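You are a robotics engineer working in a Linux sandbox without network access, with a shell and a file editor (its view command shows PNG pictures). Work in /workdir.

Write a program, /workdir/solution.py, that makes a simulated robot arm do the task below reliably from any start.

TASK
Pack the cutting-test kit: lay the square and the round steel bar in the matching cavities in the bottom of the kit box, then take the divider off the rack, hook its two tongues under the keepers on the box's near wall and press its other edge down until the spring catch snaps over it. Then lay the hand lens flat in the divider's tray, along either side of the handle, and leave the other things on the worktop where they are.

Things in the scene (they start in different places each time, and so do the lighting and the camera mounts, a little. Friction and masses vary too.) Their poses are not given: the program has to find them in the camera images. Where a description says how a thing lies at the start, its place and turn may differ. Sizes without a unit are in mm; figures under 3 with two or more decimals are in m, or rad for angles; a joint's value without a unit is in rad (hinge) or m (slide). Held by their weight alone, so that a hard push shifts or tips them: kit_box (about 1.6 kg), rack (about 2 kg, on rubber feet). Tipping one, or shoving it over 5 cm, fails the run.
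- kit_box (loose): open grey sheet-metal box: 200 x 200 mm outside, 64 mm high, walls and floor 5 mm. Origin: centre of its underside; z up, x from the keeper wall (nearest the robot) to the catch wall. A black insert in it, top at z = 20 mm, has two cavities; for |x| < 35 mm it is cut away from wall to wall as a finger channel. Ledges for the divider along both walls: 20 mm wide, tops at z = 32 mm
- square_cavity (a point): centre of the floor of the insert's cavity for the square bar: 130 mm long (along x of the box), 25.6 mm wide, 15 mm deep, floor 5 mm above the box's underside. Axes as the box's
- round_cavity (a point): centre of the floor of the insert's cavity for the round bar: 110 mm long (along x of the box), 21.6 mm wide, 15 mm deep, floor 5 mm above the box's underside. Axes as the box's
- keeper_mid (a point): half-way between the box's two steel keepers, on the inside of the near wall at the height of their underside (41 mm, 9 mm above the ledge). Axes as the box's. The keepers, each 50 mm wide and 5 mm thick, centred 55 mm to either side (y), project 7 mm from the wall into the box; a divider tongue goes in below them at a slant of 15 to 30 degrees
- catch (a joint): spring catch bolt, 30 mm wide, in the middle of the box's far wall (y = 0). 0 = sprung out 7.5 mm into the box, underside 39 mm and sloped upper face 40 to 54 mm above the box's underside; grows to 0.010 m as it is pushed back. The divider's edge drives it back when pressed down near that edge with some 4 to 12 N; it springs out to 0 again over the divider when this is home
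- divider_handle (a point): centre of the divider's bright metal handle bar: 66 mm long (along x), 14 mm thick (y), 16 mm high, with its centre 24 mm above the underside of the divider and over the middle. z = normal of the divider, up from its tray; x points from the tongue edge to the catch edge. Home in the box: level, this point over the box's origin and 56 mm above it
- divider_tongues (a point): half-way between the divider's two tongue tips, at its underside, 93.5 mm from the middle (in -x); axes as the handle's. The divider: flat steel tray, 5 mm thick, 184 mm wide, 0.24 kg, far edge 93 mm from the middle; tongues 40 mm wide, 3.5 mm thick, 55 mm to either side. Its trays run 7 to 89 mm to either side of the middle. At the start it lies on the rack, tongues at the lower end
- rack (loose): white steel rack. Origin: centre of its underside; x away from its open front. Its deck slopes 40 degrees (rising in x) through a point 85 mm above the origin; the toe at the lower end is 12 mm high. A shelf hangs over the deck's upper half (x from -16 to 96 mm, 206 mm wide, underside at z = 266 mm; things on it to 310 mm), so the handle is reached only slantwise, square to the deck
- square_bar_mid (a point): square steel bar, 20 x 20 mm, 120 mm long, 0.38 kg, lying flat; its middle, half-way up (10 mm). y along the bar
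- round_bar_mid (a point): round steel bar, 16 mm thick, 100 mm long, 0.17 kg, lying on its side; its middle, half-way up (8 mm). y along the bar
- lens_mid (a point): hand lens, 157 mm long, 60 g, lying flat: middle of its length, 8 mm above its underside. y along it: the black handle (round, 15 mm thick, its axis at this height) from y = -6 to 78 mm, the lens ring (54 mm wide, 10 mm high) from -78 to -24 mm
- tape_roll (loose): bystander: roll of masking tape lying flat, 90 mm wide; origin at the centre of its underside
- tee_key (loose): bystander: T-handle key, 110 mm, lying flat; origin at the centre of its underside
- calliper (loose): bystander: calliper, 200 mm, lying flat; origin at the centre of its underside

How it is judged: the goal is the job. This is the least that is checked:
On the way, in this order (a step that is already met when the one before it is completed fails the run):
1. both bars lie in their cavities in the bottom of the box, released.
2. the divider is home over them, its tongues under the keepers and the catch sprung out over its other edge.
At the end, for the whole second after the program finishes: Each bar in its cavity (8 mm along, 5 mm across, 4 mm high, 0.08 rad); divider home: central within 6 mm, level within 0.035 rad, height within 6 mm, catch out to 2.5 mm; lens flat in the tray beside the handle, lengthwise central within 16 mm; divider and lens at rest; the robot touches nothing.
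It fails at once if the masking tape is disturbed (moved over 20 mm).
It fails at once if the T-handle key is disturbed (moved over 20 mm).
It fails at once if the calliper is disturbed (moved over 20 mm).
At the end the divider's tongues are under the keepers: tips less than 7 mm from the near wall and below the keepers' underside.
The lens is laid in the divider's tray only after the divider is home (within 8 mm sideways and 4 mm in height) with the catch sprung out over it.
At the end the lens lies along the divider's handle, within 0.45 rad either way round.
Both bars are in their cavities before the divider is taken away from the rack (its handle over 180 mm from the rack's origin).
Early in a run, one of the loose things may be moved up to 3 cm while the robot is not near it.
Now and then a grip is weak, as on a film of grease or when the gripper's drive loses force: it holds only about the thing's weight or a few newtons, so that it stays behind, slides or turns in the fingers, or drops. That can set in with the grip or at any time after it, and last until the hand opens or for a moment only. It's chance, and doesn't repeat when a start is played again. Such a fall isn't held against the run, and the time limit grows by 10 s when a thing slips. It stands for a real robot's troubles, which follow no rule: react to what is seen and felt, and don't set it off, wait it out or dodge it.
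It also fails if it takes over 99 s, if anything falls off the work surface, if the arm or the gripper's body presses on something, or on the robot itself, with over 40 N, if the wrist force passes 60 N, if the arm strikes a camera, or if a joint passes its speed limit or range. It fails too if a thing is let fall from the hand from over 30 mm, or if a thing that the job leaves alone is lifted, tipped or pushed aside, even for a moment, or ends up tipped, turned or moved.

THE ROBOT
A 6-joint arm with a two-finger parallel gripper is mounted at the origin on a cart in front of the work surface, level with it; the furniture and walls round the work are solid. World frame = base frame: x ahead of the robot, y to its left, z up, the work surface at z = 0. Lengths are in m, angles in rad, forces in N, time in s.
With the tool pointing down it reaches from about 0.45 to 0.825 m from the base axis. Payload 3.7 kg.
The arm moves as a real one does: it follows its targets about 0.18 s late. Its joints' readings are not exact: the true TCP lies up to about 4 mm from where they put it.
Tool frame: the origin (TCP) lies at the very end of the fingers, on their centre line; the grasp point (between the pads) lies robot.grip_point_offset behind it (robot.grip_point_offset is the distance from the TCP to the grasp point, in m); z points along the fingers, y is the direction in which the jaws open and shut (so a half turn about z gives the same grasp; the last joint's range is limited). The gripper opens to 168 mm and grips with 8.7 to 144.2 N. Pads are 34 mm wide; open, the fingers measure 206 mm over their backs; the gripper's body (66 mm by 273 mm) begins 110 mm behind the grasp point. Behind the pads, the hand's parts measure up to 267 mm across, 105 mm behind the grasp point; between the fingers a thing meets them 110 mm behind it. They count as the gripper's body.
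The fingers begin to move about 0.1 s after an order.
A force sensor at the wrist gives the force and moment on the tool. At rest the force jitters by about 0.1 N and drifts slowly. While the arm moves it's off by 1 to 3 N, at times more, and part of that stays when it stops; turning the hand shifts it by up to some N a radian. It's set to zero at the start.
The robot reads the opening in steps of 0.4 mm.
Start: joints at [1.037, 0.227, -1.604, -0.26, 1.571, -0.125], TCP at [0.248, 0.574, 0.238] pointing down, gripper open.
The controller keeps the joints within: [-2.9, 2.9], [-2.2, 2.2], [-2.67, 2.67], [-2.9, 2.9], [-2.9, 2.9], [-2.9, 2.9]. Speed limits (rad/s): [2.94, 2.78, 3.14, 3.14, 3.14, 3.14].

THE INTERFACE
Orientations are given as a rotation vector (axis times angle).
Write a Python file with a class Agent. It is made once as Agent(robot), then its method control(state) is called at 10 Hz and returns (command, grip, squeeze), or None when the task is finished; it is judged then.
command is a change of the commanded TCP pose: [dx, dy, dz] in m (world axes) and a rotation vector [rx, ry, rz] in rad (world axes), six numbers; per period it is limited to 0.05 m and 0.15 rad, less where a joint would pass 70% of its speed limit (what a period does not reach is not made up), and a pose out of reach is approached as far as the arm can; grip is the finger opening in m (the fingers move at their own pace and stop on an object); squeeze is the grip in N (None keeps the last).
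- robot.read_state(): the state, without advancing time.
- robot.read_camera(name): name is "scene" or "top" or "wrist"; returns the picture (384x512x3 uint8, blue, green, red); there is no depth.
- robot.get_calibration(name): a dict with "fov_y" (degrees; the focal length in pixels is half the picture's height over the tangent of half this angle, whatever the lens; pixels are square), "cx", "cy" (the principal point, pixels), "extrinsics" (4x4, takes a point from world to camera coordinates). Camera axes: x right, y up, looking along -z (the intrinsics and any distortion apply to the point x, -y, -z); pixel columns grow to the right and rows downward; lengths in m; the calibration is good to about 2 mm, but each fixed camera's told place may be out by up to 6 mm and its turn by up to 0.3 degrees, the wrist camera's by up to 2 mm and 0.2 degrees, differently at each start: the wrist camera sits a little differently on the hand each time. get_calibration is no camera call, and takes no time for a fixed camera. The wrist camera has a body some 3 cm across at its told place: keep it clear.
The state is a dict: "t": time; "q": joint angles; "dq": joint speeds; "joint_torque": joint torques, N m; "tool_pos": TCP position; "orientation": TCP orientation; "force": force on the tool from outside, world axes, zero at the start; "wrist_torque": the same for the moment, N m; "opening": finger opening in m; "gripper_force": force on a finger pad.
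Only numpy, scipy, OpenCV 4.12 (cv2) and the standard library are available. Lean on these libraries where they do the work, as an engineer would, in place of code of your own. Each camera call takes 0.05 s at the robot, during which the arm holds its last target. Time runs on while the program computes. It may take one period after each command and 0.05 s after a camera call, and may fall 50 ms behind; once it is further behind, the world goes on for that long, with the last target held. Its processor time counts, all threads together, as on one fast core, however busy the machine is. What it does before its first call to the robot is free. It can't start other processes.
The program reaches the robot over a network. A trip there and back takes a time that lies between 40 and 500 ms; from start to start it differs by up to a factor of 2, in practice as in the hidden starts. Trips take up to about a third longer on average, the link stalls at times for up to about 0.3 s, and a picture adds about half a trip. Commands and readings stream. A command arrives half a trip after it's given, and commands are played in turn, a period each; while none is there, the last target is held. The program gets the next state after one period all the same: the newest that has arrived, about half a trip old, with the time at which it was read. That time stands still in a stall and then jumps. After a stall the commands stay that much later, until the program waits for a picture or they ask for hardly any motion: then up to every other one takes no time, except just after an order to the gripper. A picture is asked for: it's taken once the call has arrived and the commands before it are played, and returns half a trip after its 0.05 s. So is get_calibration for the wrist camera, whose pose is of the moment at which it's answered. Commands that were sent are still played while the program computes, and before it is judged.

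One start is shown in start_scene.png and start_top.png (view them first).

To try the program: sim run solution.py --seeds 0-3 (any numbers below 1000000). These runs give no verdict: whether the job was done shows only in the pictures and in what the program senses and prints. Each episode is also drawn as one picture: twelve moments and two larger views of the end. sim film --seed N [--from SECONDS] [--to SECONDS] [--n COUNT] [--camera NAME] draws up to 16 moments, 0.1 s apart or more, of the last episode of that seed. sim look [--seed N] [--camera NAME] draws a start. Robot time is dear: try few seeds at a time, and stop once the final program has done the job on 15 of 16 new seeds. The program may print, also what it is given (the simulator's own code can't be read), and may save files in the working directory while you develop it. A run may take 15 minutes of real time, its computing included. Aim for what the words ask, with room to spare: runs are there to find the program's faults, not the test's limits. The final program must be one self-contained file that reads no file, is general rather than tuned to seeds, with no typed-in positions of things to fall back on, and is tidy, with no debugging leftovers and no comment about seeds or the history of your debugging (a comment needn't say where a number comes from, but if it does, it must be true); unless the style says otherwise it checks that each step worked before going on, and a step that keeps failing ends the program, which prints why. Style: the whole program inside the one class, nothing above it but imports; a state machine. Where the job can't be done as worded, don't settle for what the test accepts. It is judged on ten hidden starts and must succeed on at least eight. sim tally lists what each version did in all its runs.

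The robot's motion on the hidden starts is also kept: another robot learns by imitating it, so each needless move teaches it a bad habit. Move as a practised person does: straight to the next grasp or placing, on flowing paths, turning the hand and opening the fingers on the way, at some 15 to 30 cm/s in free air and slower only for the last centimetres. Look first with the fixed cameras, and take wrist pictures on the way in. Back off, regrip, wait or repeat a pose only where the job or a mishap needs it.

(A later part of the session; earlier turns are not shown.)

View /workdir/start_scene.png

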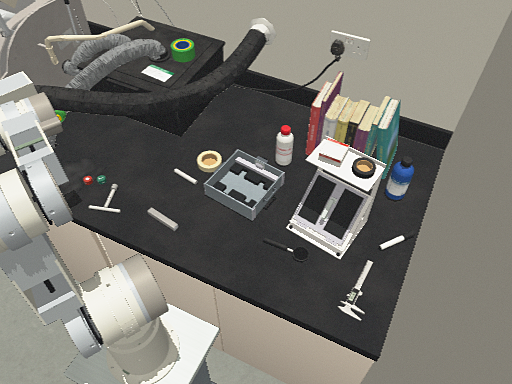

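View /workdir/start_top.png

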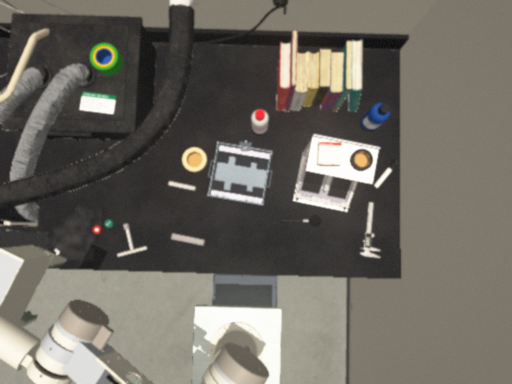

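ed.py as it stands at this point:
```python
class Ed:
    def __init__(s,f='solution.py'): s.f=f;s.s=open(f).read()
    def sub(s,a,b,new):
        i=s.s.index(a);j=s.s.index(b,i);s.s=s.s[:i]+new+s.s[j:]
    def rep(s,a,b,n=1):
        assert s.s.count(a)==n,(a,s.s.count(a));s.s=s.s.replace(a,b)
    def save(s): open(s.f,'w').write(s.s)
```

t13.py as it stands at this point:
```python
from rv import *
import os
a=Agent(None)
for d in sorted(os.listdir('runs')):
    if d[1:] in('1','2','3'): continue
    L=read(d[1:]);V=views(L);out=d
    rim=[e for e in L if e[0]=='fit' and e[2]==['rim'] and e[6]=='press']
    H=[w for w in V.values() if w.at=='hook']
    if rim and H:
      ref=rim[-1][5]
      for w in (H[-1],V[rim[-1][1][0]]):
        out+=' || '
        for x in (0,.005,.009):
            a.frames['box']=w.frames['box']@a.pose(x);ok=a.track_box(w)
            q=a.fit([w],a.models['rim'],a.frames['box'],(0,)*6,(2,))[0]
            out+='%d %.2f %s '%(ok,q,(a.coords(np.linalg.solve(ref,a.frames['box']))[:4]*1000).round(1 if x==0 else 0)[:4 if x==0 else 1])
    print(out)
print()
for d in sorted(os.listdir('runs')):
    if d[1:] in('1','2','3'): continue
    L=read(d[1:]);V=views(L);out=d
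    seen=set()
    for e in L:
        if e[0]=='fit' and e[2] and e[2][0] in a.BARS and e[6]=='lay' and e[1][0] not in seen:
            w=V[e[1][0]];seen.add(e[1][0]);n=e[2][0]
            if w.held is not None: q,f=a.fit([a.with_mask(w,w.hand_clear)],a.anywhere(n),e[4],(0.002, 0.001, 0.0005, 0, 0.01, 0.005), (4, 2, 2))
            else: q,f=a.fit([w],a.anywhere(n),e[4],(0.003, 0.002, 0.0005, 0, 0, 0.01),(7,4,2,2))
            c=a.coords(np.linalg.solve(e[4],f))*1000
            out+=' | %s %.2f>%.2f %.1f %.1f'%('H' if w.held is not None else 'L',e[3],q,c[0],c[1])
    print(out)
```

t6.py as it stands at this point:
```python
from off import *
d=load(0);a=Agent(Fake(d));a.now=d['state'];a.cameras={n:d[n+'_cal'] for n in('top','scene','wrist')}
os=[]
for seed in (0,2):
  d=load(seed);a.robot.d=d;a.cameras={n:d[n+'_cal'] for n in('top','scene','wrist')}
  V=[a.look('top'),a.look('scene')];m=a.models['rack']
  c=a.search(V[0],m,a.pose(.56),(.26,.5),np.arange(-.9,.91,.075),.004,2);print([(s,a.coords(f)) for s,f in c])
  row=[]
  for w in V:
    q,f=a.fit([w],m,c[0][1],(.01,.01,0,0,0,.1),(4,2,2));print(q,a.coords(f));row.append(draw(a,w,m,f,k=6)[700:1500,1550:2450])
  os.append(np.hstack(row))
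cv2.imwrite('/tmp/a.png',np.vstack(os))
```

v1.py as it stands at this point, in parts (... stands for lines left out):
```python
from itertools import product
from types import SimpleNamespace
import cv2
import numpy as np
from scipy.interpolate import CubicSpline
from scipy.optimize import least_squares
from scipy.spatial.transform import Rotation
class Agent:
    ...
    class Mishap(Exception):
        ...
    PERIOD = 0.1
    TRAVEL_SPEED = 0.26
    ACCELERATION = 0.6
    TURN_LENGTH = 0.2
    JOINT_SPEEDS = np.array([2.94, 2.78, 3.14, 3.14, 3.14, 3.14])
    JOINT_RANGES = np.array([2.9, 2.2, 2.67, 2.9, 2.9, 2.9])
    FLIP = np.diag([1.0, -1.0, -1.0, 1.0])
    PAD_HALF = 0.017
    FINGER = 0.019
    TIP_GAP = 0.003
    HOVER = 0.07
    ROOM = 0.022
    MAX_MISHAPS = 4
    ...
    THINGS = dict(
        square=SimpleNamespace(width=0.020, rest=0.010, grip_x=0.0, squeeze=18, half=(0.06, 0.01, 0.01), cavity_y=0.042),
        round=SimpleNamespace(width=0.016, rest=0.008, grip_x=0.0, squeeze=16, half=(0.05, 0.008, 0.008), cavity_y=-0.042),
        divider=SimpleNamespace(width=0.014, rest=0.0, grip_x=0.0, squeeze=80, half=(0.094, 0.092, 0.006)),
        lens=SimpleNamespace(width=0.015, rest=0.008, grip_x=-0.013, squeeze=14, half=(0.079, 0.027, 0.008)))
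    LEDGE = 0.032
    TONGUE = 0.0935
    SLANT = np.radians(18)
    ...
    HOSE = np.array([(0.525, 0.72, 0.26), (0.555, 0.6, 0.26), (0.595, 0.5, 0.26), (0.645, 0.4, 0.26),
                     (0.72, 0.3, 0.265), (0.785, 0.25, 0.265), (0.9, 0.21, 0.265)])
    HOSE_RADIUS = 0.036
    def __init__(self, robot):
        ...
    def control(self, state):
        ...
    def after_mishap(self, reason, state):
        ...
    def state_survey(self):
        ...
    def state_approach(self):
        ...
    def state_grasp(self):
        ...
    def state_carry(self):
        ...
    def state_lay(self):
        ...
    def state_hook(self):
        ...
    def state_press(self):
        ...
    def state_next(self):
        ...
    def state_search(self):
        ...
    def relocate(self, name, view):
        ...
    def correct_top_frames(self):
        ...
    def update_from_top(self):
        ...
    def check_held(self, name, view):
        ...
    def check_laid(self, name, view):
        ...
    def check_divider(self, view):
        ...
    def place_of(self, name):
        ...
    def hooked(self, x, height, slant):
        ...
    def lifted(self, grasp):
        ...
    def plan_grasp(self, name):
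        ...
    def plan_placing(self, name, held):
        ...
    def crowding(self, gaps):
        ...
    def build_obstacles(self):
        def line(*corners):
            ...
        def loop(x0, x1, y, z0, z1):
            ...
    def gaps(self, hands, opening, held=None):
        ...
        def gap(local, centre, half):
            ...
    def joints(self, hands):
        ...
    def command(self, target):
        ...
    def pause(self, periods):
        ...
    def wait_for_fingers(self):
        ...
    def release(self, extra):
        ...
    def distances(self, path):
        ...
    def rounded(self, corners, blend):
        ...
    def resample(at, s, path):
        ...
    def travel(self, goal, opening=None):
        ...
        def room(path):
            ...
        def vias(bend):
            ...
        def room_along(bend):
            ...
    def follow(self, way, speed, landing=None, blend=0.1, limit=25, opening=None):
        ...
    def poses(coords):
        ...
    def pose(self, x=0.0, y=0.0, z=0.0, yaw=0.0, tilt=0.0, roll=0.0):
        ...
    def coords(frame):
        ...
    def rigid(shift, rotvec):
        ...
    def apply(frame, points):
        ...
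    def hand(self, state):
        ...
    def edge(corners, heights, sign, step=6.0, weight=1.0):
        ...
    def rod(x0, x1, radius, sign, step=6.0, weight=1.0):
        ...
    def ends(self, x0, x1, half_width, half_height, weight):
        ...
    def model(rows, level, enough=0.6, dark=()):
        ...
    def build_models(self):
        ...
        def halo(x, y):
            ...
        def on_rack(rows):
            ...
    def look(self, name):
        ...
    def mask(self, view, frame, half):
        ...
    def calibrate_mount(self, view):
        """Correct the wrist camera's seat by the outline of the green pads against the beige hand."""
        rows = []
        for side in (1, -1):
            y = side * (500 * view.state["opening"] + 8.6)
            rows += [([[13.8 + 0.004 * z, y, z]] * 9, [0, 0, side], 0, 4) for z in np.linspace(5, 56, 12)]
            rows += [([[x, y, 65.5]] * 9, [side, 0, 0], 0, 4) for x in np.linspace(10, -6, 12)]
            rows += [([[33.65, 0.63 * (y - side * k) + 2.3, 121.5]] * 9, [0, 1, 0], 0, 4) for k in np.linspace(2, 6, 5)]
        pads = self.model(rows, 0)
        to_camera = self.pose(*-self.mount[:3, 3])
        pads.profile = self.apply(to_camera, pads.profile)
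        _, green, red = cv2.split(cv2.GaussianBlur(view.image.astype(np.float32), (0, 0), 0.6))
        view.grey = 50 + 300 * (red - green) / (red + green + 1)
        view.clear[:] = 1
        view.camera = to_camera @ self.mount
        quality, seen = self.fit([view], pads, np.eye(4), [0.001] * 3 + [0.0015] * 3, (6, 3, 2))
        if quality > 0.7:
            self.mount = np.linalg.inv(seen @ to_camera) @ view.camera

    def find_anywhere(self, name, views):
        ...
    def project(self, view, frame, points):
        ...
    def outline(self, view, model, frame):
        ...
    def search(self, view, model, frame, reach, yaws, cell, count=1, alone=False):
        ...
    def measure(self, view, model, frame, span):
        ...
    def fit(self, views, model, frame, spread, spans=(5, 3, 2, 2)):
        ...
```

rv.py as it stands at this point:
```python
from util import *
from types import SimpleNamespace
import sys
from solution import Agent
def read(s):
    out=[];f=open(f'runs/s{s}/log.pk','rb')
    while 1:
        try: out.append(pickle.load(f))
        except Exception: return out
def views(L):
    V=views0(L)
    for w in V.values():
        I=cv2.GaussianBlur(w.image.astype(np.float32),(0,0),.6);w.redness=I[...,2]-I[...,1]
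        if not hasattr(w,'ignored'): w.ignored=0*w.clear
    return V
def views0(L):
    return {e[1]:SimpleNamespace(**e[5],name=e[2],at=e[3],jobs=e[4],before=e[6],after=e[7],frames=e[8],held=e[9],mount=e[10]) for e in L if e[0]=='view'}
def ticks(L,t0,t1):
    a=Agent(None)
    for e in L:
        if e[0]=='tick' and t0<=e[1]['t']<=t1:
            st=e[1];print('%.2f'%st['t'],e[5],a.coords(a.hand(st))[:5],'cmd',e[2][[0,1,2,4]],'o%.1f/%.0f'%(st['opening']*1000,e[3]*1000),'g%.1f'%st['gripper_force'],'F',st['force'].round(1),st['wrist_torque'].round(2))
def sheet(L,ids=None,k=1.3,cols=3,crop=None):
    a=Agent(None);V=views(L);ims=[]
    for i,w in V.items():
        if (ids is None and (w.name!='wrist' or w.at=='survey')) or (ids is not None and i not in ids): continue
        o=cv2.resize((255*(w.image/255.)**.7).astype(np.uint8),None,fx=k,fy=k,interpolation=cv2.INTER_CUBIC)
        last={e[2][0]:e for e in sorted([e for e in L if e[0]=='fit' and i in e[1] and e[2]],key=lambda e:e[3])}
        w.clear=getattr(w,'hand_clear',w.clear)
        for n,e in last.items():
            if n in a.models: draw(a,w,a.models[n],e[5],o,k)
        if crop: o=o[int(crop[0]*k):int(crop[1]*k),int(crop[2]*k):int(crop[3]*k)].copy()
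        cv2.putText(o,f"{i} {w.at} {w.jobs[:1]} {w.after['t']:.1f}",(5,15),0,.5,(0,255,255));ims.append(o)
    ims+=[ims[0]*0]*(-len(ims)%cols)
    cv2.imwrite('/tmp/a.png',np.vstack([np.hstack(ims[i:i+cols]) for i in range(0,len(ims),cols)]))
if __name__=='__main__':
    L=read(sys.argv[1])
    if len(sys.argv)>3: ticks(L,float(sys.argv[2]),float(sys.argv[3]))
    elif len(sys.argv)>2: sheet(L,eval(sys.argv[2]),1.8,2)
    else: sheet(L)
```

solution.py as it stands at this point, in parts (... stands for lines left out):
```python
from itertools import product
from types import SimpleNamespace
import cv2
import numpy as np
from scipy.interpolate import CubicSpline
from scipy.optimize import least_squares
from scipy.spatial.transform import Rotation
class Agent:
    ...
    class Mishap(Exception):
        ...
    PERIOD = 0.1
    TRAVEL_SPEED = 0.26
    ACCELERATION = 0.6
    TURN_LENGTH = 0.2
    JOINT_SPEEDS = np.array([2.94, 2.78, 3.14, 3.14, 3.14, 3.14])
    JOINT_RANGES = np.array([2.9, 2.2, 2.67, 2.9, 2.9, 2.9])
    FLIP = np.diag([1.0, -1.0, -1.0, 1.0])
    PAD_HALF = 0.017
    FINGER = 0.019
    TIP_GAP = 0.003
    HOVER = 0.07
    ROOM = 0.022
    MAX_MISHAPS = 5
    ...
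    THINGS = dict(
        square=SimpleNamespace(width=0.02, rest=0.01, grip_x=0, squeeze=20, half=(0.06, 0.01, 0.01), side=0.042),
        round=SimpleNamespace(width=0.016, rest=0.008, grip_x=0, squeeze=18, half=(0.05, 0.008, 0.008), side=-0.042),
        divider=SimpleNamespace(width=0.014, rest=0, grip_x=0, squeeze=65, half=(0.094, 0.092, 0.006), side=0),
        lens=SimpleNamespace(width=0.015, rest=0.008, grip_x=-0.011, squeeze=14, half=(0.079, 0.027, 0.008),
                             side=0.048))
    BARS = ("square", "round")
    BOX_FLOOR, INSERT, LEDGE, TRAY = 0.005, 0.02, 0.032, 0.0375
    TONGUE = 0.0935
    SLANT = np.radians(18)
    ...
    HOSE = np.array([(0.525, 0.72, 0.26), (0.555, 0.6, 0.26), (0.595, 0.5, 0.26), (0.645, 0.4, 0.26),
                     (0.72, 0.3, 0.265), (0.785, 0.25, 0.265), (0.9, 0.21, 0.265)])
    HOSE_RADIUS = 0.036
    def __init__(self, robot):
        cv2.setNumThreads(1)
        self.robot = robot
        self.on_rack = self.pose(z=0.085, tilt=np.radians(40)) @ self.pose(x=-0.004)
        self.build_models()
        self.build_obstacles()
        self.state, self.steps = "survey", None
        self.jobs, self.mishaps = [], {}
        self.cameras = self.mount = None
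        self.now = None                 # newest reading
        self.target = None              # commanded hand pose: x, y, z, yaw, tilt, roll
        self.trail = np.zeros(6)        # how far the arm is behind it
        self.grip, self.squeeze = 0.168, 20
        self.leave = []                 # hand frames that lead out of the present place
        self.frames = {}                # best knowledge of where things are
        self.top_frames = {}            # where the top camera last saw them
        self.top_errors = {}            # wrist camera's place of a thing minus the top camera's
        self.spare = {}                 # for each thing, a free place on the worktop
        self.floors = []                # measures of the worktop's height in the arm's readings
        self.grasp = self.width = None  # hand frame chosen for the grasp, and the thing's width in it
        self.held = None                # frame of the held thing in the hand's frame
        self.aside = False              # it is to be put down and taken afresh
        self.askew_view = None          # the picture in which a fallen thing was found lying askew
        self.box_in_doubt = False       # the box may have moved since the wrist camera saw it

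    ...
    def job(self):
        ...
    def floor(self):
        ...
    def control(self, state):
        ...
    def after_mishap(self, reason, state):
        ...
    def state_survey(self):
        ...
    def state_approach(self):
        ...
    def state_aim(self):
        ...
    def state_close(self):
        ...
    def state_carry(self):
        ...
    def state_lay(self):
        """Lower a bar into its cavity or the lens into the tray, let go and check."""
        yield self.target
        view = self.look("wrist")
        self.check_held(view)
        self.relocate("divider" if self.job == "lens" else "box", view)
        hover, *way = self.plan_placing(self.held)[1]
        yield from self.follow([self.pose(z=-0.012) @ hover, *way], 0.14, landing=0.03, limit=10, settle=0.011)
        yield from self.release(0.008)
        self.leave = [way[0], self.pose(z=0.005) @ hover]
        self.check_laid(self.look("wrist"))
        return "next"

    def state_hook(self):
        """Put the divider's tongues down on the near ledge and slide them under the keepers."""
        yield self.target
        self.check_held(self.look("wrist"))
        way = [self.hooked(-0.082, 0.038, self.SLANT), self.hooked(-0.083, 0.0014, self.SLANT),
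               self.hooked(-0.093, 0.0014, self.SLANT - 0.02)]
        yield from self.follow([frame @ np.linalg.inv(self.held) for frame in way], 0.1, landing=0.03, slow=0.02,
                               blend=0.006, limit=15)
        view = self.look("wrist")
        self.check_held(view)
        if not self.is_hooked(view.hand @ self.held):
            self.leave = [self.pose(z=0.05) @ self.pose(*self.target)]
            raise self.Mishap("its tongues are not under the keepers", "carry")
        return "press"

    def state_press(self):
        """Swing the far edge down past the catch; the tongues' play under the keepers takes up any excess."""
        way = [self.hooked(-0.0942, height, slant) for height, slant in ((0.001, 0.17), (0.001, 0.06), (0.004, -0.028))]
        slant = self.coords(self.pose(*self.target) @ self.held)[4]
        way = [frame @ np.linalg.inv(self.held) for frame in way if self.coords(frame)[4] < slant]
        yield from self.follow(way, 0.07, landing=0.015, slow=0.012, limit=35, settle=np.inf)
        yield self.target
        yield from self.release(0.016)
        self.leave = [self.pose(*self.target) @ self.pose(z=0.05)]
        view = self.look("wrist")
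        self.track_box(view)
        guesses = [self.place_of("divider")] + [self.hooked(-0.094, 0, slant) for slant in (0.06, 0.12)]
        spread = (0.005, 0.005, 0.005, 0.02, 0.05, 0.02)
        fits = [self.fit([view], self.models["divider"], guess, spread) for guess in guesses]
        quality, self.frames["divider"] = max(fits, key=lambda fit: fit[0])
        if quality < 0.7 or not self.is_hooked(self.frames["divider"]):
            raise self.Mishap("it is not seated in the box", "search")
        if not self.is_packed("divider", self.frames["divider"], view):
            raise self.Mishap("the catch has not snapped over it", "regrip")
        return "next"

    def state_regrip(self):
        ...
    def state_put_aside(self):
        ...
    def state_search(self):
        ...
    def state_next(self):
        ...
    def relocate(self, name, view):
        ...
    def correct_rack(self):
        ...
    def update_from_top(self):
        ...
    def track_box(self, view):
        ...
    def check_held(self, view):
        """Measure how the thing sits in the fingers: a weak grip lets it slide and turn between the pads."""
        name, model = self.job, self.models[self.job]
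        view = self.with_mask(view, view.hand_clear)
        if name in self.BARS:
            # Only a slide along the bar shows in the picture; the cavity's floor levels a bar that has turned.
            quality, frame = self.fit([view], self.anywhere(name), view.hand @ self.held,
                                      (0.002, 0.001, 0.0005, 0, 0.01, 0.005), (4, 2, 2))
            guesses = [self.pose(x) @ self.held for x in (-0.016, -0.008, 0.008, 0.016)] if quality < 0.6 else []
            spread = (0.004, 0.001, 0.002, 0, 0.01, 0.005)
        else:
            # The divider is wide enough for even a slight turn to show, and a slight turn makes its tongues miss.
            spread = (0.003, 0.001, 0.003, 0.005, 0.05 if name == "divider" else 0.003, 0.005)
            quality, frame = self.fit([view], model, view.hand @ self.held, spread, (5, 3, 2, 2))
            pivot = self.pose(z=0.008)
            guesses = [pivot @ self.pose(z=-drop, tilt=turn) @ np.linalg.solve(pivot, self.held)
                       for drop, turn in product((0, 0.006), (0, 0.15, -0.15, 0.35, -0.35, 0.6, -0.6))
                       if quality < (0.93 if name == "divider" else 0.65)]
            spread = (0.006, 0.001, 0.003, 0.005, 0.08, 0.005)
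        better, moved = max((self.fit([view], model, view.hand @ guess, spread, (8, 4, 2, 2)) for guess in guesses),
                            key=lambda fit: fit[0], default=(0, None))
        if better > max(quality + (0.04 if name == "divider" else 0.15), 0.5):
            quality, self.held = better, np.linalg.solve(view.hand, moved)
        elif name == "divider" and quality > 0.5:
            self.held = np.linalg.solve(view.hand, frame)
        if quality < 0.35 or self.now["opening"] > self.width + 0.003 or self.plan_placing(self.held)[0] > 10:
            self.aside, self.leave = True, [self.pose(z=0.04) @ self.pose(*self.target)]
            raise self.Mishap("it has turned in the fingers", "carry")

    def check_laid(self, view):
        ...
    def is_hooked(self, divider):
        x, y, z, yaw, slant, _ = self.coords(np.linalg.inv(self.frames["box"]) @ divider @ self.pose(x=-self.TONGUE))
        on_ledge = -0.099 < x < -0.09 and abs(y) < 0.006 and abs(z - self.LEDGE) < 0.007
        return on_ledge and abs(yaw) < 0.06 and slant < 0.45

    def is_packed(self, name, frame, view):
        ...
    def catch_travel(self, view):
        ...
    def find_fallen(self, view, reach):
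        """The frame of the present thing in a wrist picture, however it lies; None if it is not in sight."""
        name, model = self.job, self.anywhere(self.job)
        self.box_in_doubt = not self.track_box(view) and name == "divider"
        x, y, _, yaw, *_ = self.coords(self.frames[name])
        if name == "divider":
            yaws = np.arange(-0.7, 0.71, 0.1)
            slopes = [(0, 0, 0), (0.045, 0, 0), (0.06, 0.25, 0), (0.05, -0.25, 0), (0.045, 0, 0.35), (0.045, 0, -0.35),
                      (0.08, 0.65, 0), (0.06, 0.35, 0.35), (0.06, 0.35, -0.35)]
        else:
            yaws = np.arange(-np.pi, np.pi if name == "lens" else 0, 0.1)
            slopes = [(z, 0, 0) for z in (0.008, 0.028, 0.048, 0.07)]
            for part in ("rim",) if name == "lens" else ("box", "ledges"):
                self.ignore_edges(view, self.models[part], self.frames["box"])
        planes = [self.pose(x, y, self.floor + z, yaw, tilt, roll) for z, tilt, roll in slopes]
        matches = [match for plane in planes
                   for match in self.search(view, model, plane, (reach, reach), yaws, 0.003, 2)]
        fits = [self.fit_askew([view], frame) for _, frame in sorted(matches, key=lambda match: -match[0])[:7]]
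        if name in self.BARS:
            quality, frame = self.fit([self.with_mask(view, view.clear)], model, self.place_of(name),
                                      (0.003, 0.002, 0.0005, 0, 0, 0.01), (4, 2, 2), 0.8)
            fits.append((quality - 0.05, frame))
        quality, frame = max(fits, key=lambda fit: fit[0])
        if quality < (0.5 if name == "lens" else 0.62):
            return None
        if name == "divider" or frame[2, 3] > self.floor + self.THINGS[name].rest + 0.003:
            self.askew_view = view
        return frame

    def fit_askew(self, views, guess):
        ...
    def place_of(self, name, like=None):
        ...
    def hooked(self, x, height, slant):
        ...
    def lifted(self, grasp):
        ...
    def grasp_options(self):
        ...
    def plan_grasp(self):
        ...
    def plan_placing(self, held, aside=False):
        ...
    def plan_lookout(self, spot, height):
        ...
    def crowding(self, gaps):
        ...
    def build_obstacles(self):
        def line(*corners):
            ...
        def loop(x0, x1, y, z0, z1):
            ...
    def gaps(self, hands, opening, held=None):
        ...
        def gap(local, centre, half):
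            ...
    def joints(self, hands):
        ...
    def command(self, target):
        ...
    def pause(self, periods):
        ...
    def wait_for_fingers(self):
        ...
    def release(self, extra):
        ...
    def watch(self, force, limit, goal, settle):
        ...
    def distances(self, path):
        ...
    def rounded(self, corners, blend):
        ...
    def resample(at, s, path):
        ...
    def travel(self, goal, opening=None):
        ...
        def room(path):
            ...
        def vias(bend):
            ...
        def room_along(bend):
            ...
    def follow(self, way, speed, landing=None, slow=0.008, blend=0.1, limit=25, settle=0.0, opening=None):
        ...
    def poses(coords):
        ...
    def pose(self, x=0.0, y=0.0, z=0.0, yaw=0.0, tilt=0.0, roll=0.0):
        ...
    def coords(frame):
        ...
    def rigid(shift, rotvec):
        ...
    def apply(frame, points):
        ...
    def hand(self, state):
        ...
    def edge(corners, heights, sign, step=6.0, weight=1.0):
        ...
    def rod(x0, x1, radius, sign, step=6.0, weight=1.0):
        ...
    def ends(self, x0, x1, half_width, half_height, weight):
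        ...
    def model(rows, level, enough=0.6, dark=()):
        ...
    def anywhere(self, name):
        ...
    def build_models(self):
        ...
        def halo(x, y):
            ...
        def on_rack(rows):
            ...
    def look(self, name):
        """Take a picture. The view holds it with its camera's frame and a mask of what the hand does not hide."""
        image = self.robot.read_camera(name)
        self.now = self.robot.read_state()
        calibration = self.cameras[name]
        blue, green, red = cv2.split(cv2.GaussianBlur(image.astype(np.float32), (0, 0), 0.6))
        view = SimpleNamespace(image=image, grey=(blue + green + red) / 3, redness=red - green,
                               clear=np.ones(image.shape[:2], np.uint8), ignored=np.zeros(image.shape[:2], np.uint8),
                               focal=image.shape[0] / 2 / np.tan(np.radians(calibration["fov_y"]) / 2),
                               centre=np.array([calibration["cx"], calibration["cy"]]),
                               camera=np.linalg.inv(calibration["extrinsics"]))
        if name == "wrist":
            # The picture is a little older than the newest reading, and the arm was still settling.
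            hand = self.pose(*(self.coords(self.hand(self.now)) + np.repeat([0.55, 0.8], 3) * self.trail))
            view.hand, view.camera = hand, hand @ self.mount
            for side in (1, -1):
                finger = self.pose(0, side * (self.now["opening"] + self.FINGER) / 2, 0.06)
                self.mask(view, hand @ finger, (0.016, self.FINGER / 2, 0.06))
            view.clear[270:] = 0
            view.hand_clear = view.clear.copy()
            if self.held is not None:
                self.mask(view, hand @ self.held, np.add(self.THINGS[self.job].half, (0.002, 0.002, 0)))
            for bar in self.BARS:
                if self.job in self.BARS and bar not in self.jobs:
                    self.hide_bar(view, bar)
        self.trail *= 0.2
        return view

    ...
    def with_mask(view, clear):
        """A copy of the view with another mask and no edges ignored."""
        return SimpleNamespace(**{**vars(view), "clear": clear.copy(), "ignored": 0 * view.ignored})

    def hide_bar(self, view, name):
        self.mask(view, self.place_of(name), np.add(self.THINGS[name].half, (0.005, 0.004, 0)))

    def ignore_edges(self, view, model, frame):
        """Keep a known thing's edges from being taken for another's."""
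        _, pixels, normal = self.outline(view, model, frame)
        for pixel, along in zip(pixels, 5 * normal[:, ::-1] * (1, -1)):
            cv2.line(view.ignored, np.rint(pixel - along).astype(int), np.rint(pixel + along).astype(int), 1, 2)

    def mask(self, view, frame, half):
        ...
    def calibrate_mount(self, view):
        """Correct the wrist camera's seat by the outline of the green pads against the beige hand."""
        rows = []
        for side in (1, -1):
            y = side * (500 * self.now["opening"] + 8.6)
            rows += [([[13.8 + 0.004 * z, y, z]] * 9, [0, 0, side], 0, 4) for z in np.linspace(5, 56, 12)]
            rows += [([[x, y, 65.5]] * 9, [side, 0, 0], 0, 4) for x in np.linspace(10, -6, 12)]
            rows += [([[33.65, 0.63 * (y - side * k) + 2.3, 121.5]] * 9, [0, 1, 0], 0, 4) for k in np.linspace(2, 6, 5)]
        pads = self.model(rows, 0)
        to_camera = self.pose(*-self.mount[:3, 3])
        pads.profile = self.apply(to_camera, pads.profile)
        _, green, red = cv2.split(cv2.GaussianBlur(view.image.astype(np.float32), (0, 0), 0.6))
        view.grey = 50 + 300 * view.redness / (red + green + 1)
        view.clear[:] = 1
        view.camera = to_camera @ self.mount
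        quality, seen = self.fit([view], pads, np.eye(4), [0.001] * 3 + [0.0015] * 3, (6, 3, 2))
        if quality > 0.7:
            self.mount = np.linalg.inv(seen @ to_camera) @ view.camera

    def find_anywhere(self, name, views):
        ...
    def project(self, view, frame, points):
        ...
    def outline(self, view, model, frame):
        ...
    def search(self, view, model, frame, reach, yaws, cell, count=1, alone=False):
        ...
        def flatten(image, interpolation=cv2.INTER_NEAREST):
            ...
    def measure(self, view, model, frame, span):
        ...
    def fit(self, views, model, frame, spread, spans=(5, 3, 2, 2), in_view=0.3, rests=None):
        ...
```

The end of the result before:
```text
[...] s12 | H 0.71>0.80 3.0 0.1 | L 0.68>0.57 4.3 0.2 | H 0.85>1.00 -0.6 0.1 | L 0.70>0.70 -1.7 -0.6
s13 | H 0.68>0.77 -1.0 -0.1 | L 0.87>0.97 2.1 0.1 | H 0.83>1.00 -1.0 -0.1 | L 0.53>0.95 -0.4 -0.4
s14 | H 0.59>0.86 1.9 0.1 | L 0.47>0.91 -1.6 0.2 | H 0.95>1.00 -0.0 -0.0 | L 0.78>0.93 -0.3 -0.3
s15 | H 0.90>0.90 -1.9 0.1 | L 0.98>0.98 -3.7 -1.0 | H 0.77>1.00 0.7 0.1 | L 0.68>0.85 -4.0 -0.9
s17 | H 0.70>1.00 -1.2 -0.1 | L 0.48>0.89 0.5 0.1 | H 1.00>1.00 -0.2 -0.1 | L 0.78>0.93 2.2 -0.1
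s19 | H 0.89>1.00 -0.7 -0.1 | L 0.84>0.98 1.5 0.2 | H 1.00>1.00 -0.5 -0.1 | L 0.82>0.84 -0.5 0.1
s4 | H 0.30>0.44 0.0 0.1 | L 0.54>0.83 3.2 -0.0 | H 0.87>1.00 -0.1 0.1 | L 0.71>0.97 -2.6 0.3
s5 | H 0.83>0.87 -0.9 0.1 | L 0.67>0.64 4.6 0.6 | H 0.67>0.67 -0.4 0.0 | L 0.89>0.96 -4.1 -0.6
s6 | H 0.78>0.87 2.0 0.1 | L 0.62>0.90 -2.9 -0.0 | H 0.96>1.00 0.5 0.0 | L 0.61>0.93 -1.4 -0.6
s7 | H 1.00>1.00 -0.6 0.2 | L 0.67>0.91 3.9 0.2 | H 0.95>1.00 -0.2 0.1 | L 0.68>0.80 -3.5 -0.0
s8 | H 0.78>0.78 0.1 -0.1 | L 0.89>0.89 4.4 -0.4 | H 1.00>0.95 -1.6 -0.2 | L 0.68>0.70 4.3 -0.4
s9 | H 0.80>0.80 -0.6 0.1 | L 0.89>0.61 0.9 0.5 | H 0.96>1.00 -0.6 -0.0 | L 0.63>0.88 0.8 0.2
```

```bash
cd /workdir && grep -A12 " lay " runs/s4/out.txt | head -14 | cut -c1-150; grep -A9 " lay " runs/s14/out.txt | head -10 | cut -c1-150; cat > t14.py <<'P'
from rv import *
a=Agent(None);ims=[]
for s,k in (('4',0),('5',1),('13',0),('8',0),('14',0),('9',0)):
    L=read(s);V=views(L);w=[w for w in V.values() if w.at=='lay' and w.held is not None][k];n=w.jobs[0]
    v=a.with_mask(w,w.hand_clear);q,f=a.fit([v],a.anywhere(n),w.hand@w.held,(0.002, 0.001, 0.0005, 0, 0.01, 0.005), (4, 2, 2))
    o=cv2.resize(w.image,None,fx=4,fy=4,interpolation=cv2.INTER_CUBIC);draw(a,v,a.anywhere(n),f,o,4)
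    o=o[480:1120,760:1260].copy();cv2.putText(o,'%s %.2f'%(s,q),(5,20),0,.7,(0,255,255));ims.append(o)
cv2.imwrite('/tmp/a.png',np.vstack([np.hstack(ims[:3]),np.hstack(ims[3:])]))
P
python3 t14.py
```

View /tmp/a.png

```text
    7.5 lay ['square'] [ 0.6615  0.0593  0.0955 -0.1309  0.15   -0.    ] cpu 0.00
       fit 5 ['square'] 0.30 [ 0.656   0.0612  0.0997 -0.1213  0.0016 -0.    ] d [ 0.     -0.      0.      0.0002  0.0003 -0.    ]
       fit 5 ['square'] 0.09 [ 0.6403  0.0631  0.0971 -0.1215  0.0012 -0.    ] d [-0.      0.0001 -0.0002  0.0001 -0.0002  0.    ]
       fit 5 ['square'] 0.24 [ 0.6481  0.0621  0.0984 -0.1216  0.0014 -0.    ] d [-0. -0. -0. -0.  0.  0.]
       fit 5 ['square'] 0.79 [ 0.6604  0.0607  0.1008 -0.1215  0.0016 -0.    ] d [-0.0034  0.0001 -0.0001  0.0001  0.0002  0.    ]
       fit 5 ['square'] 0.21 [ 0.6717  0.0593  0.102  -0.1212  0.0013 -0.    ] d [-0.      0.0001 -0.0001  0.0004 -0.      0.    ]
       fit 5 ['box'] 0.92 [ 0.6527  0.0166 -0.0022 -0.1212  0.      0.    ] d [-0.0012 -0.0015 -0.0014  0.0097  0.      0.    ]
       fit 5 ['box'] 0.45 [ 0.6594  0.0717 -0.002  -0.1211  0.      0.    ] d [ 0.0007  0.004  -0.0011  0.0098  0.      0.    ]
       fit 6 ['box'] 0.79 [ 0.6536  0.0166 -0.0032 -0.123   0.      0.    ] d [ 0.001   0.0001 -0.001  -0.0018  0.      0.    ]
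       fit 6 ['square'] 0.54 [ 0.6619  0.0568  0.0118 -0.1274  0.      0.    ] d [ 0.0032 -0.0011  0.     -0.0044  0.      0.    ]
    9.5 approach ['round'] [ 0.6578  0.0582  0.0121 -0.1212  0.1498 -0.    ] cpu 0.03
    12.3 aim ['round'] [0.5453 0.2901 0.0746 1.5157 0.35   0.    ] cpu 0.00
       fit 7 ['round'] 1.00 [0.5478 0.3013 0.0061 1.5275 0.     0.    ] d [0.0004 0.0006 0.0003 0.0118 0.     0.    ]
--
    7.3 lay ['square'] [0.6275 0.0941 0.0955 0.1124 0.15   0.    ] cpu 0.00
       fit 5 ['square'] 0.59 [0.6238 0.0951 0.0996 0.1229 0.     0.    ] d [ 0.0019 -0.0001 -0.     -0.0004 -0.0005 -0.    ]
       fit 5 ['square'] 0.04 [0.6063 0.093  0.0972 0.1234 0.0006 0.    ] d [0. 0. 0. 0. 0. 0.]
       fit 5 ['square'] 0.08 [0.6141 0.094  0.0984 0.1233 0.0005 0.    ] d [ 0. -0. -0. -0. -0.  0.]
       fit 5 ['square'] 0.55 [0.624  0.0952 0.1008 0.1231 0.0009 0.    ] d [-0.0059 -0.0001 -0.     -0.0003  0.0003  0.    ]
       fit 5 ['square'] 0.09 [0.6377 0.0969 0.102  0.1233 0.0005 0.    ] d [ 0.     -0.0001 -0.     -0.0001 -0.     -0.    ]
       fit 5 ['box'] 0.96 [ 0.6251  0.0437 -0.0023  0.1122  0.      0.    ] d [-0.001  -0.0003 -0.0013 -0.0001  0.      0.    ]
       fit 5 ['box'] 0.49 [ 0.6216  0.075  -0.0018  0.1135  0.      0.    ] d [ 0.0015  0.0012 -0.0008  0.0012  0.      0.    ]
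       fit 6 ['box'] 0.94 [ 0.6255  0.0435 -0.0023  0.1117  0.      0.    ] d [ 0.0004 -0.0003  0.     -0.0006  0.      0.    ]
       fit 6 ['square'] 0.47 [0.6249 0.0846 0.0127 0.1056 0.     0.    ] d [ 0.004  -0.0011  0.     -0.0061  0.      0.    ]
```

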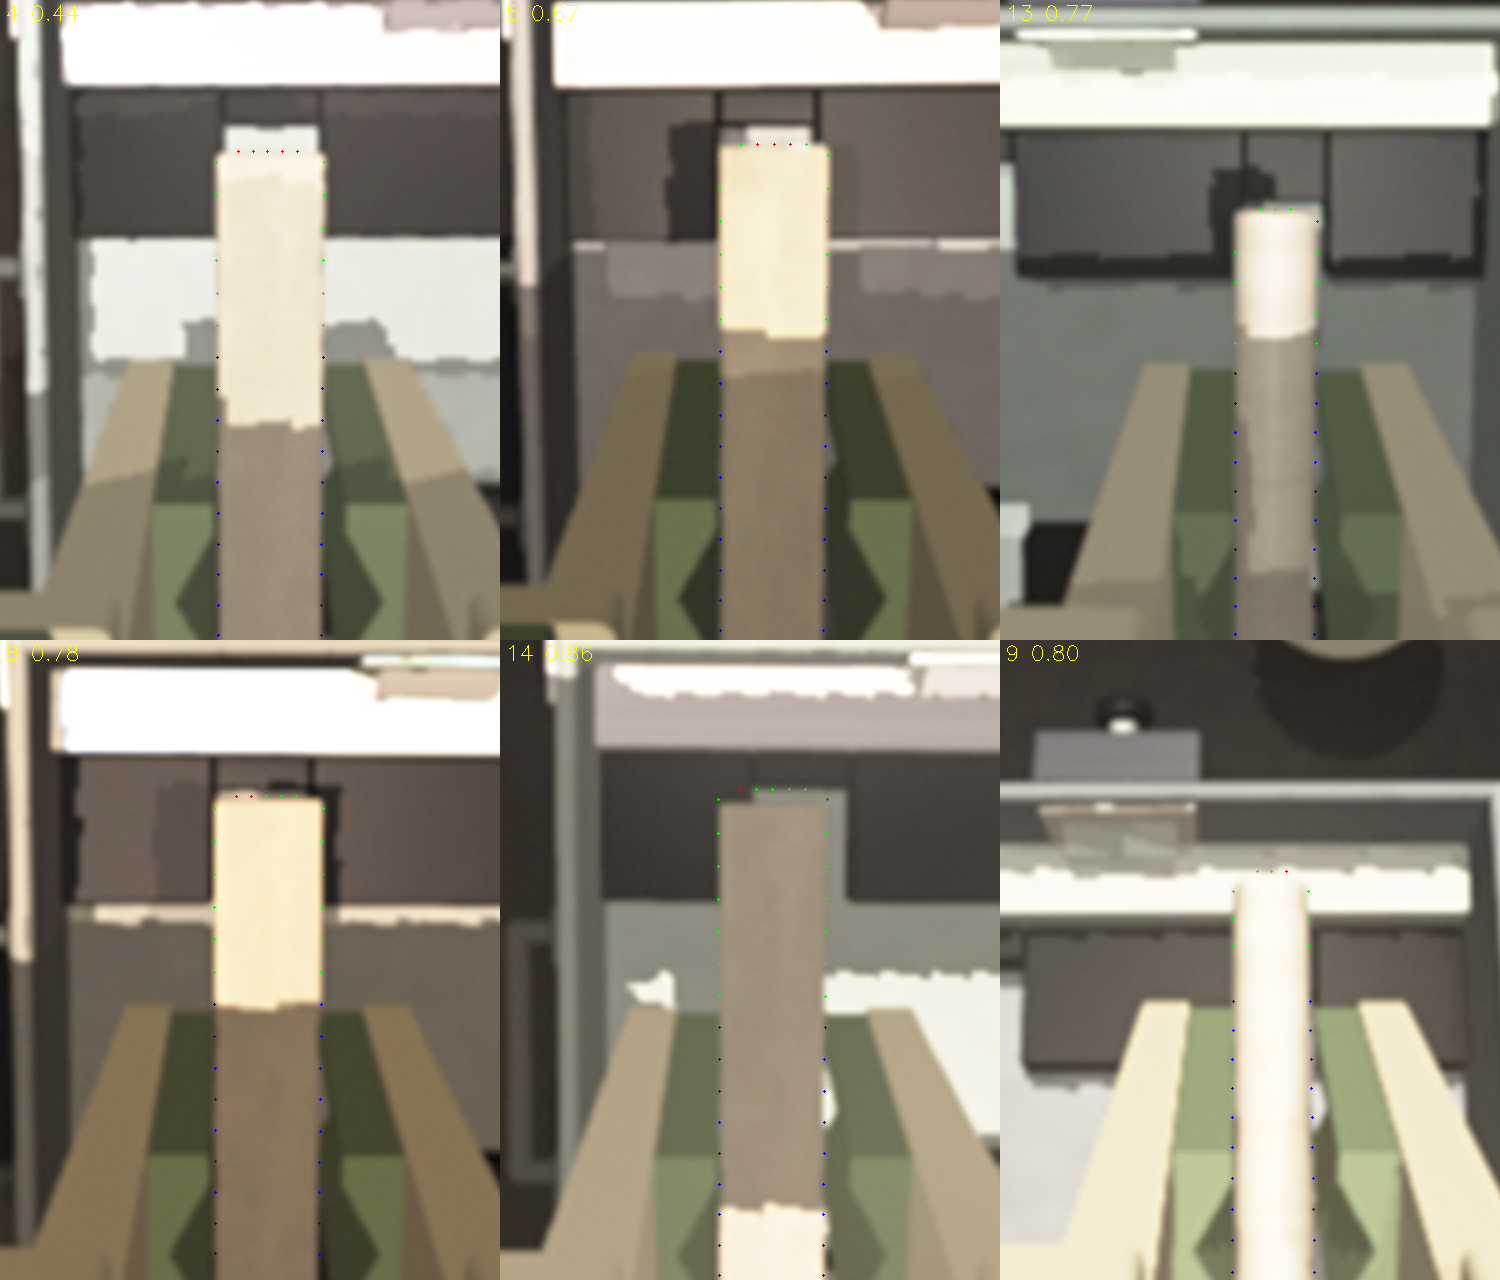

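```bash
cd /workdir && python3 - <<'P'
from ed import Ed
e=Ed();R=e.rep
R('''        view = SimpleNamespace(image=image, grey=(blue + green + red) / 3, redness=red - green,
''','''        view = SimpleNamespace(image=image, grey=(blue + green + red) / 3, redness=red - (green + blue) / 2,
''')
R("50 + 300 * view.redness / (red + green + 1)","50 + 300 * (red - green) / (red + green + 1)")
R('''        self.check_held(view)
        self.relocate("divider" if self.job == "lens" else "box", view)
''','''        self.relocate("divider" if self.job == "lens" else "box", view)
        self.check_held(view)
''')
R('''            spread = (0.004, 0.001, 0.002, 0, 0.01, 0.005)
''','''            spread = (0.004, 0.001, 0.002, 0, 0.01, 0.005)
            self.ignore_edges(view, "box", "ledges")
''')
R('''            for part in ("rim",) if name == "lens" else ("box", "ledges"):
                self.ignore_edges(view, self.models[part], self.frames["box"])
''','''            self.ignore_edges(view, "rim", *("box", "ledges") * (name in self.BARS))
''')
e.sub('''    def ignore_edges(''','''    def mask(''','''    def ignore_edges(self, view, *parts):
        """Keep the edges of these parts of the box from being taken for another thing's."""
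        for part in parts:
            _, pixels, normal = self.outline(view, self.models[part], self.frames["box"])
            for pixel, along in zip(pixels, 5 * normal[:, ::-1] * (1, -1)):
                cv2.line(view.ignored, np.rint(pixel - along).astype(int), np.rint(pixel + along).astype(int), 1, 2)

''')
R("if quality < 0.35 or self.now","if quality < 0.27 or self.now")
e.sub('''        way = [self.hooked(-0.082, 0.038''','''    def state_press''','''        way = [self.hooked(-0.082, 0.038, self.SLANT), self.hooked(-0.083, self.tongue_height, self.SLANT),
               self.hooked(-0.093, self.tongue_height, self.SLANT - 0.02)]
        way = [frame @ np.linalg.inv(self.held) for frame in way]
        yield from self.follow(way, 0.1, landing=0.03, slow=0.02, blend=0.006, limit=15)
        view = self.look("wrist")
        self.track_box(view)
        self.check_held(view)
        if not self.is_hooked(view.hand @ self.held):
            self.tongue_height = -0.001
            self.leave = [way[1], way[0]]
            raise self.Mishap("its tongues are not under the keepers", "carry")
        return "press"

''')
R('''        self.box_in_doubt = False       #''','''        self.tongue_height = 0.0012     # over the ledge while hooking; after a miss they are pressed on to it
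        self.box_in_doubt = False       #''')
R("(0.004, -0.028))]","(0.004, -0.03))]")
R("slow=0.012, limit=35, settle=np.inf","slow=0.012, limit=24, settle=np.inf")
R("-0.099 < x < -0.09 and","-0.099 < x < -0.0905 and")
e.save()
s=open('rv.py').read().replace("w.redness=I[...,2]-I[...,1]","w.redness=I[...,2]-(I[...,1]+I[...,0])/2");open('rv.py','w').write(s)
P
python3 t13.py | tail -17; cat t9.py; python3 t9.py 10 11 109
cat > t15.py <<'P'
from rv import *
import os
a=Agent(None)
for d in sorted(os.listdir('runs')):
    if d[1:] in('1','2','3'): continue
    L=read(d[1:]);V=views(L);out=d
    for i,w in V.items():
        if w.at in('lay','hook') and w.held is not None:
            a.jobs=w.jobs;a.frames=dict(w.frames);a.held=w.held;a.mount=w.mount;a.now=w.after;a.target=a.coords(w.hand);a.width=a.THINGS[a.job].width;a.top_frames=dict(w.frames);a.top_frames.pop('rack');a.floors=[-.002]
            try:
                if w.at=='lay': a.relocate('divider' if a.job=='lens' else 'box',w)
                a.check_held(w);c=a.coords(np.linalg.solve(w.held,a.held))*1000;out+=' | %s %.1f %.1f %.0f'%(a.job[:3],c[0],c[2],c[4])
                if w.at=='hook' and w.hand[2,3]<.09:
                    a.track_box(w);out+=' T%s'%(a.coords(np.linalg.inv(a.frames['box'])@w.hand@a.held@a.pose(x=-.0935))[:3]*1000).round(1)
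            except a.Mishap as m: out+=' | '+str(m)
    print(out)
P
python3 t15.py
```

```text
s0 | H 1.00>1.00 0.7 0.1 | L 0.82>0.95 -4.4 -0.2 | H 0.85>1.00 -0.3 0.1 | L 0.60>0.98 4.3 0.5
s10 | H 0.56>1.00 -0.3 -0.1 | L 0.80>0.96 -3.9 -0.4 | H 0.42>0.22 0.0 -0.1 | L 0.73>0.84 4.4 -0.4
s106 | H 0.83>0.91 -2.3 0.4 | L 0.65>0.95 -4.3 -0.6 | H 0.96>1.00 -0.3 0.1 | L 0.58>0.93 3.2 0.4
s109 | H 0.65>1.00 -1.1 -0.0 | L 0.62>0.93 -4.3 -0.1 | H 0.89>1.00 -0.3 0.1 | L 0.44>0.91 0.9 -0.1
s11 | H 0.30>0.37 -0.0 -0.4 | L 0.95>1.00 -1.0 0.7 | H 0.95>1.00 0.2 -0.1 | L 0.61>1.00 1.2 -0.5
s12 | H 0.71>0.84 3.0 0.2 | L 0.68>0.88 4.3 0.4 | H 0.85>1.00 -0.5 0.1 | L 0.70>0.81 -1.8 -0.8
s13 | H 0.68>0.95 -1.0 -0.1 | L 0.87>0.97 2.0 0.1 | H 0.83>1.00 -0.9 -0.1 | L 0.53>0.95 -0.4 -0.4
s14 | H 0.59>0.86 1.9 0.1 | L 0.47>0.91 -1.6 0.2 | H 0.95>1.00 0.0 0.0 | L 0.78>0.95 -0.3 -0.4
s15 | H 0.90>0.90 -1.8 0.1 | L 0.98>0.98 -3.8 -1.0 | H 0.77>1.00 0.5 0.1 | L 0.68>0.97 0.4 -0.9
s17 | H 0.70>1.00 -1.1 0.0 | L 0.48>0.96 3.0 0.1 | H 1.00>1.00 -0.1 -0.0 | L 0.78>0.93 2.2 -0.1
s19 | H 0.89>1.00 -0.6 -0.1 | L 0.84>0.98 1.5 0.3 | H 1.00>1.00 -0.4 -0.2 | L 0.82>0.87 -0.5 0.1
s4 | H 0.30>1.00 -0.1 0.1 | L 0.54>0.89 3.2 -0.0 | H 0.87>1.00 -0.1 0.1 | L 0.71>1.00 -2.6 0.2
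s5 | H 0.83>0.96 -1.2 -0.0 | L 0.67>0.86 4.6 -0.5 | H 0.67>0.89 0.0 0.0 | L 0.89>0.98 -0.1 -0.6
s6 | H 0.78>0.87 2.0 0.1 | L 0.62>0.95 -2.9 -0.0 | H 0.96>1.00 0.5 0.0 | L 0.61>0.95 -1.3 -0.5
s7 | H 1.00>1.00 -0.6 0.1 | L 0.67>0.98 -1.5 0.2 | H 0.95>1.00 -0.3 0.1 | L 0.68>0.93 -3.5 -0.0
s8 | H 0.78>0.78 0.1 0.0 | L 0.89>0.93 0.7 -0.4 | H 1.00>1.00 -1.7 -0.1 | L 0.68>0.88 4.4 -0.2
s9 | H 0.80>0.80 -0.6 0.0 | L 0.89>1.00 0.9 -0.9 | H 0.96>1.00 -0.6 0.1 | L 0.63>0.91 0.7 0.1
from rv import *
import time
def agent(w,floor=-.002):
    a=Agent(None);a.jobs=list(w.jobs);a.frames=dict(w.frames);a.floors=[floor];a.mount=w.mount;return a
if __name__=='__main__':
  ims=[]
  for s in sys.argv[1:]:
    L=read(s);V=views(L)
    for i,w in V.items():
        if w.at=='search' and w.name=='wrist':
            a=agent(w);t=time.time();f=a.find_fallen(w,.12);t=time.time()-t
            if f is None: print(s,i,None);continue
            print(s,i,a.job,a.coords(f),'%.2f'%t,end=' ')
            o=draw(a,w,a.unsigned(a.models[a.job]),f,k=2)[:560]
            if V.get(i+1) and V[i+1].at=='aim':
                q,f=a.fit_askew([w,V[i+1]],f);print('%.2f'%q,a.coords(f),end='');o2=draw(a,V[i+1],a.unsigned(a.models[a.job]),f,k=2)[:560]
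            else: o2=o*0
            ims.append(np.hstack([o[:,200:850],o2[:,200:850]]));print()
  ims+=[ims[0]*0]*(len(ims)%2);h=len(ims)//2
  cv2.imwrite('/tmp/a.png',np.hstack([np.vstack(ims[:h]),np.vstack(ims[h:])]))
10 5 square [ 0.6671  0.0568  0.013  -2.7404 -0.      0.    ] 0.20 s0 | rou 0.0 0.0 0 | squ 0.0 0.0 0 | div 0.2 -0.2 -6 | div -0.0 0.2 -5 T[-91.   -0.4  34.9] | len 0.0 0.0 0
s10 | squ -0.0 0.0 -0 | rou 10.1 1.3 0 | div 0.1 -0.3 -7 | div 0.0 0.3 -7 T[-91.5   0.8  35.4] | len 0.0 0.0 0
s106 | rou 0.0 0.0 0 | squ 0.0 0.0 -0 | div 0.0 -0.5 1 | div -0.0 -0.2 1 T[-91.1   0.6  34.2] | len 0.0 0.0 0
s109 | rou 0.0 0.0 0 | squ 0.0 0.0 0
s11 | squ 5.1 -4.9 0 | rou -0.0 0.0 -0 | div -0.2 -0.1 1 | div -0.1 0.1 -0 T[-92.2   1.   34.5]
s12 | rou 0.0 0.0 0 | squ 0.0 0.0 0 | div -0.1 -0.4 -6 | div -0.1 0.2 -5 T[-90.8  -0.3  35.1] | len 0.0 0.0 0
s13 | rou 0.0 0.0 0 | squ -0.0 0.0 -0 | div 0.3 -0.0 -10 | div -0.1 0.1 -7 T[-91.8  -0.4  35. ] | len 0.0 0.0 0
s14 | squ 0.0 0.0 0 | rou 0.0 0.0 0 | div -0.3 0.1 -7 | div -0.1 0.2 -8 T[-91.8  -0.1  35.2] | len 0.0 0.0 0
s15 | squ -0.0 0.0 -0 | rou -0.0 0.0 -0 | div 0.1 -0.2 -8 | div -0.1 0.3 -8 T[-91.2  -0.   35.6] | len 0.0 0.0 0
s17 | squ 0.0 0.0 0 | rou 0.0 0.0 0 | div 0.1 -0.1 1 | div -0.1 -0.0 1 T[-90.9   0.5  34.4] | len 0.0 0.0 0
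s19 | squ 0.0 0.0 0 | rou 0.0 0.0 -0 | div -0.6 -0.3 -11 | div -0.1 0.3 -11 T[-91.4   0.9  35.7] | len 0.0 0.0 0
s4 | squ 0.0 0.0 0 | rou 0.0 -0.0 -0 | div -0.3 -0.3 -7 | div -0.0 0.3 -7 T[-92.6  -0.6  35.4] | len 0.0 0.0 0
s5 | rou 0.0 0.0 0 | squ -0.0 0.0 -0 | div -0.2 -0.4 -9 | div 0.1 0.6 -10 T[-91.9  -0.   35.6] | len 0.0 0.0 0
s6 | rou 0.0 0.0 0 | squ 0.0 -0.0 -0 | div 0.1 -0.1 -4 | div -0.0 0.1 -2 T[-91.9  -0.1  34.3] | len 0.0 0.0 0
s7 | squ 0.0 -0.0 0 | rou 0.0 0.0 -0 | div -0.1 -0.0 -11 | div -0.1 0.3 -10 T[-90.9   0.2  35.6] | len 0.0 0.0 0
s8 | squ 0.0 0.0 0 | rou 0.0 0.0 0 | div -0.1 -0.1 -12 | div -0.1 0.2 -10 T[-92.2   0.3  35.3] | len -0.0 0.0 0
s9 | rou 0.0 0.0 -0 | squ 0.0 0.0 -0 | div -0.5 -0.3 -3 | div -0.1 -0.0 -2 T[-90.6  -0.2  34.6] | len 0.0 0.0 0
Traceback (most recent call last):
  File "/workdir/t9.py", line 14, in <module>
    o=draw(a,w,a.unsigned(a.models[a.job]),f,k=2)[:560]
               ^^^^^^^^^^
AttributeError: 'Agent' object has no attribute 'unsigned'
```

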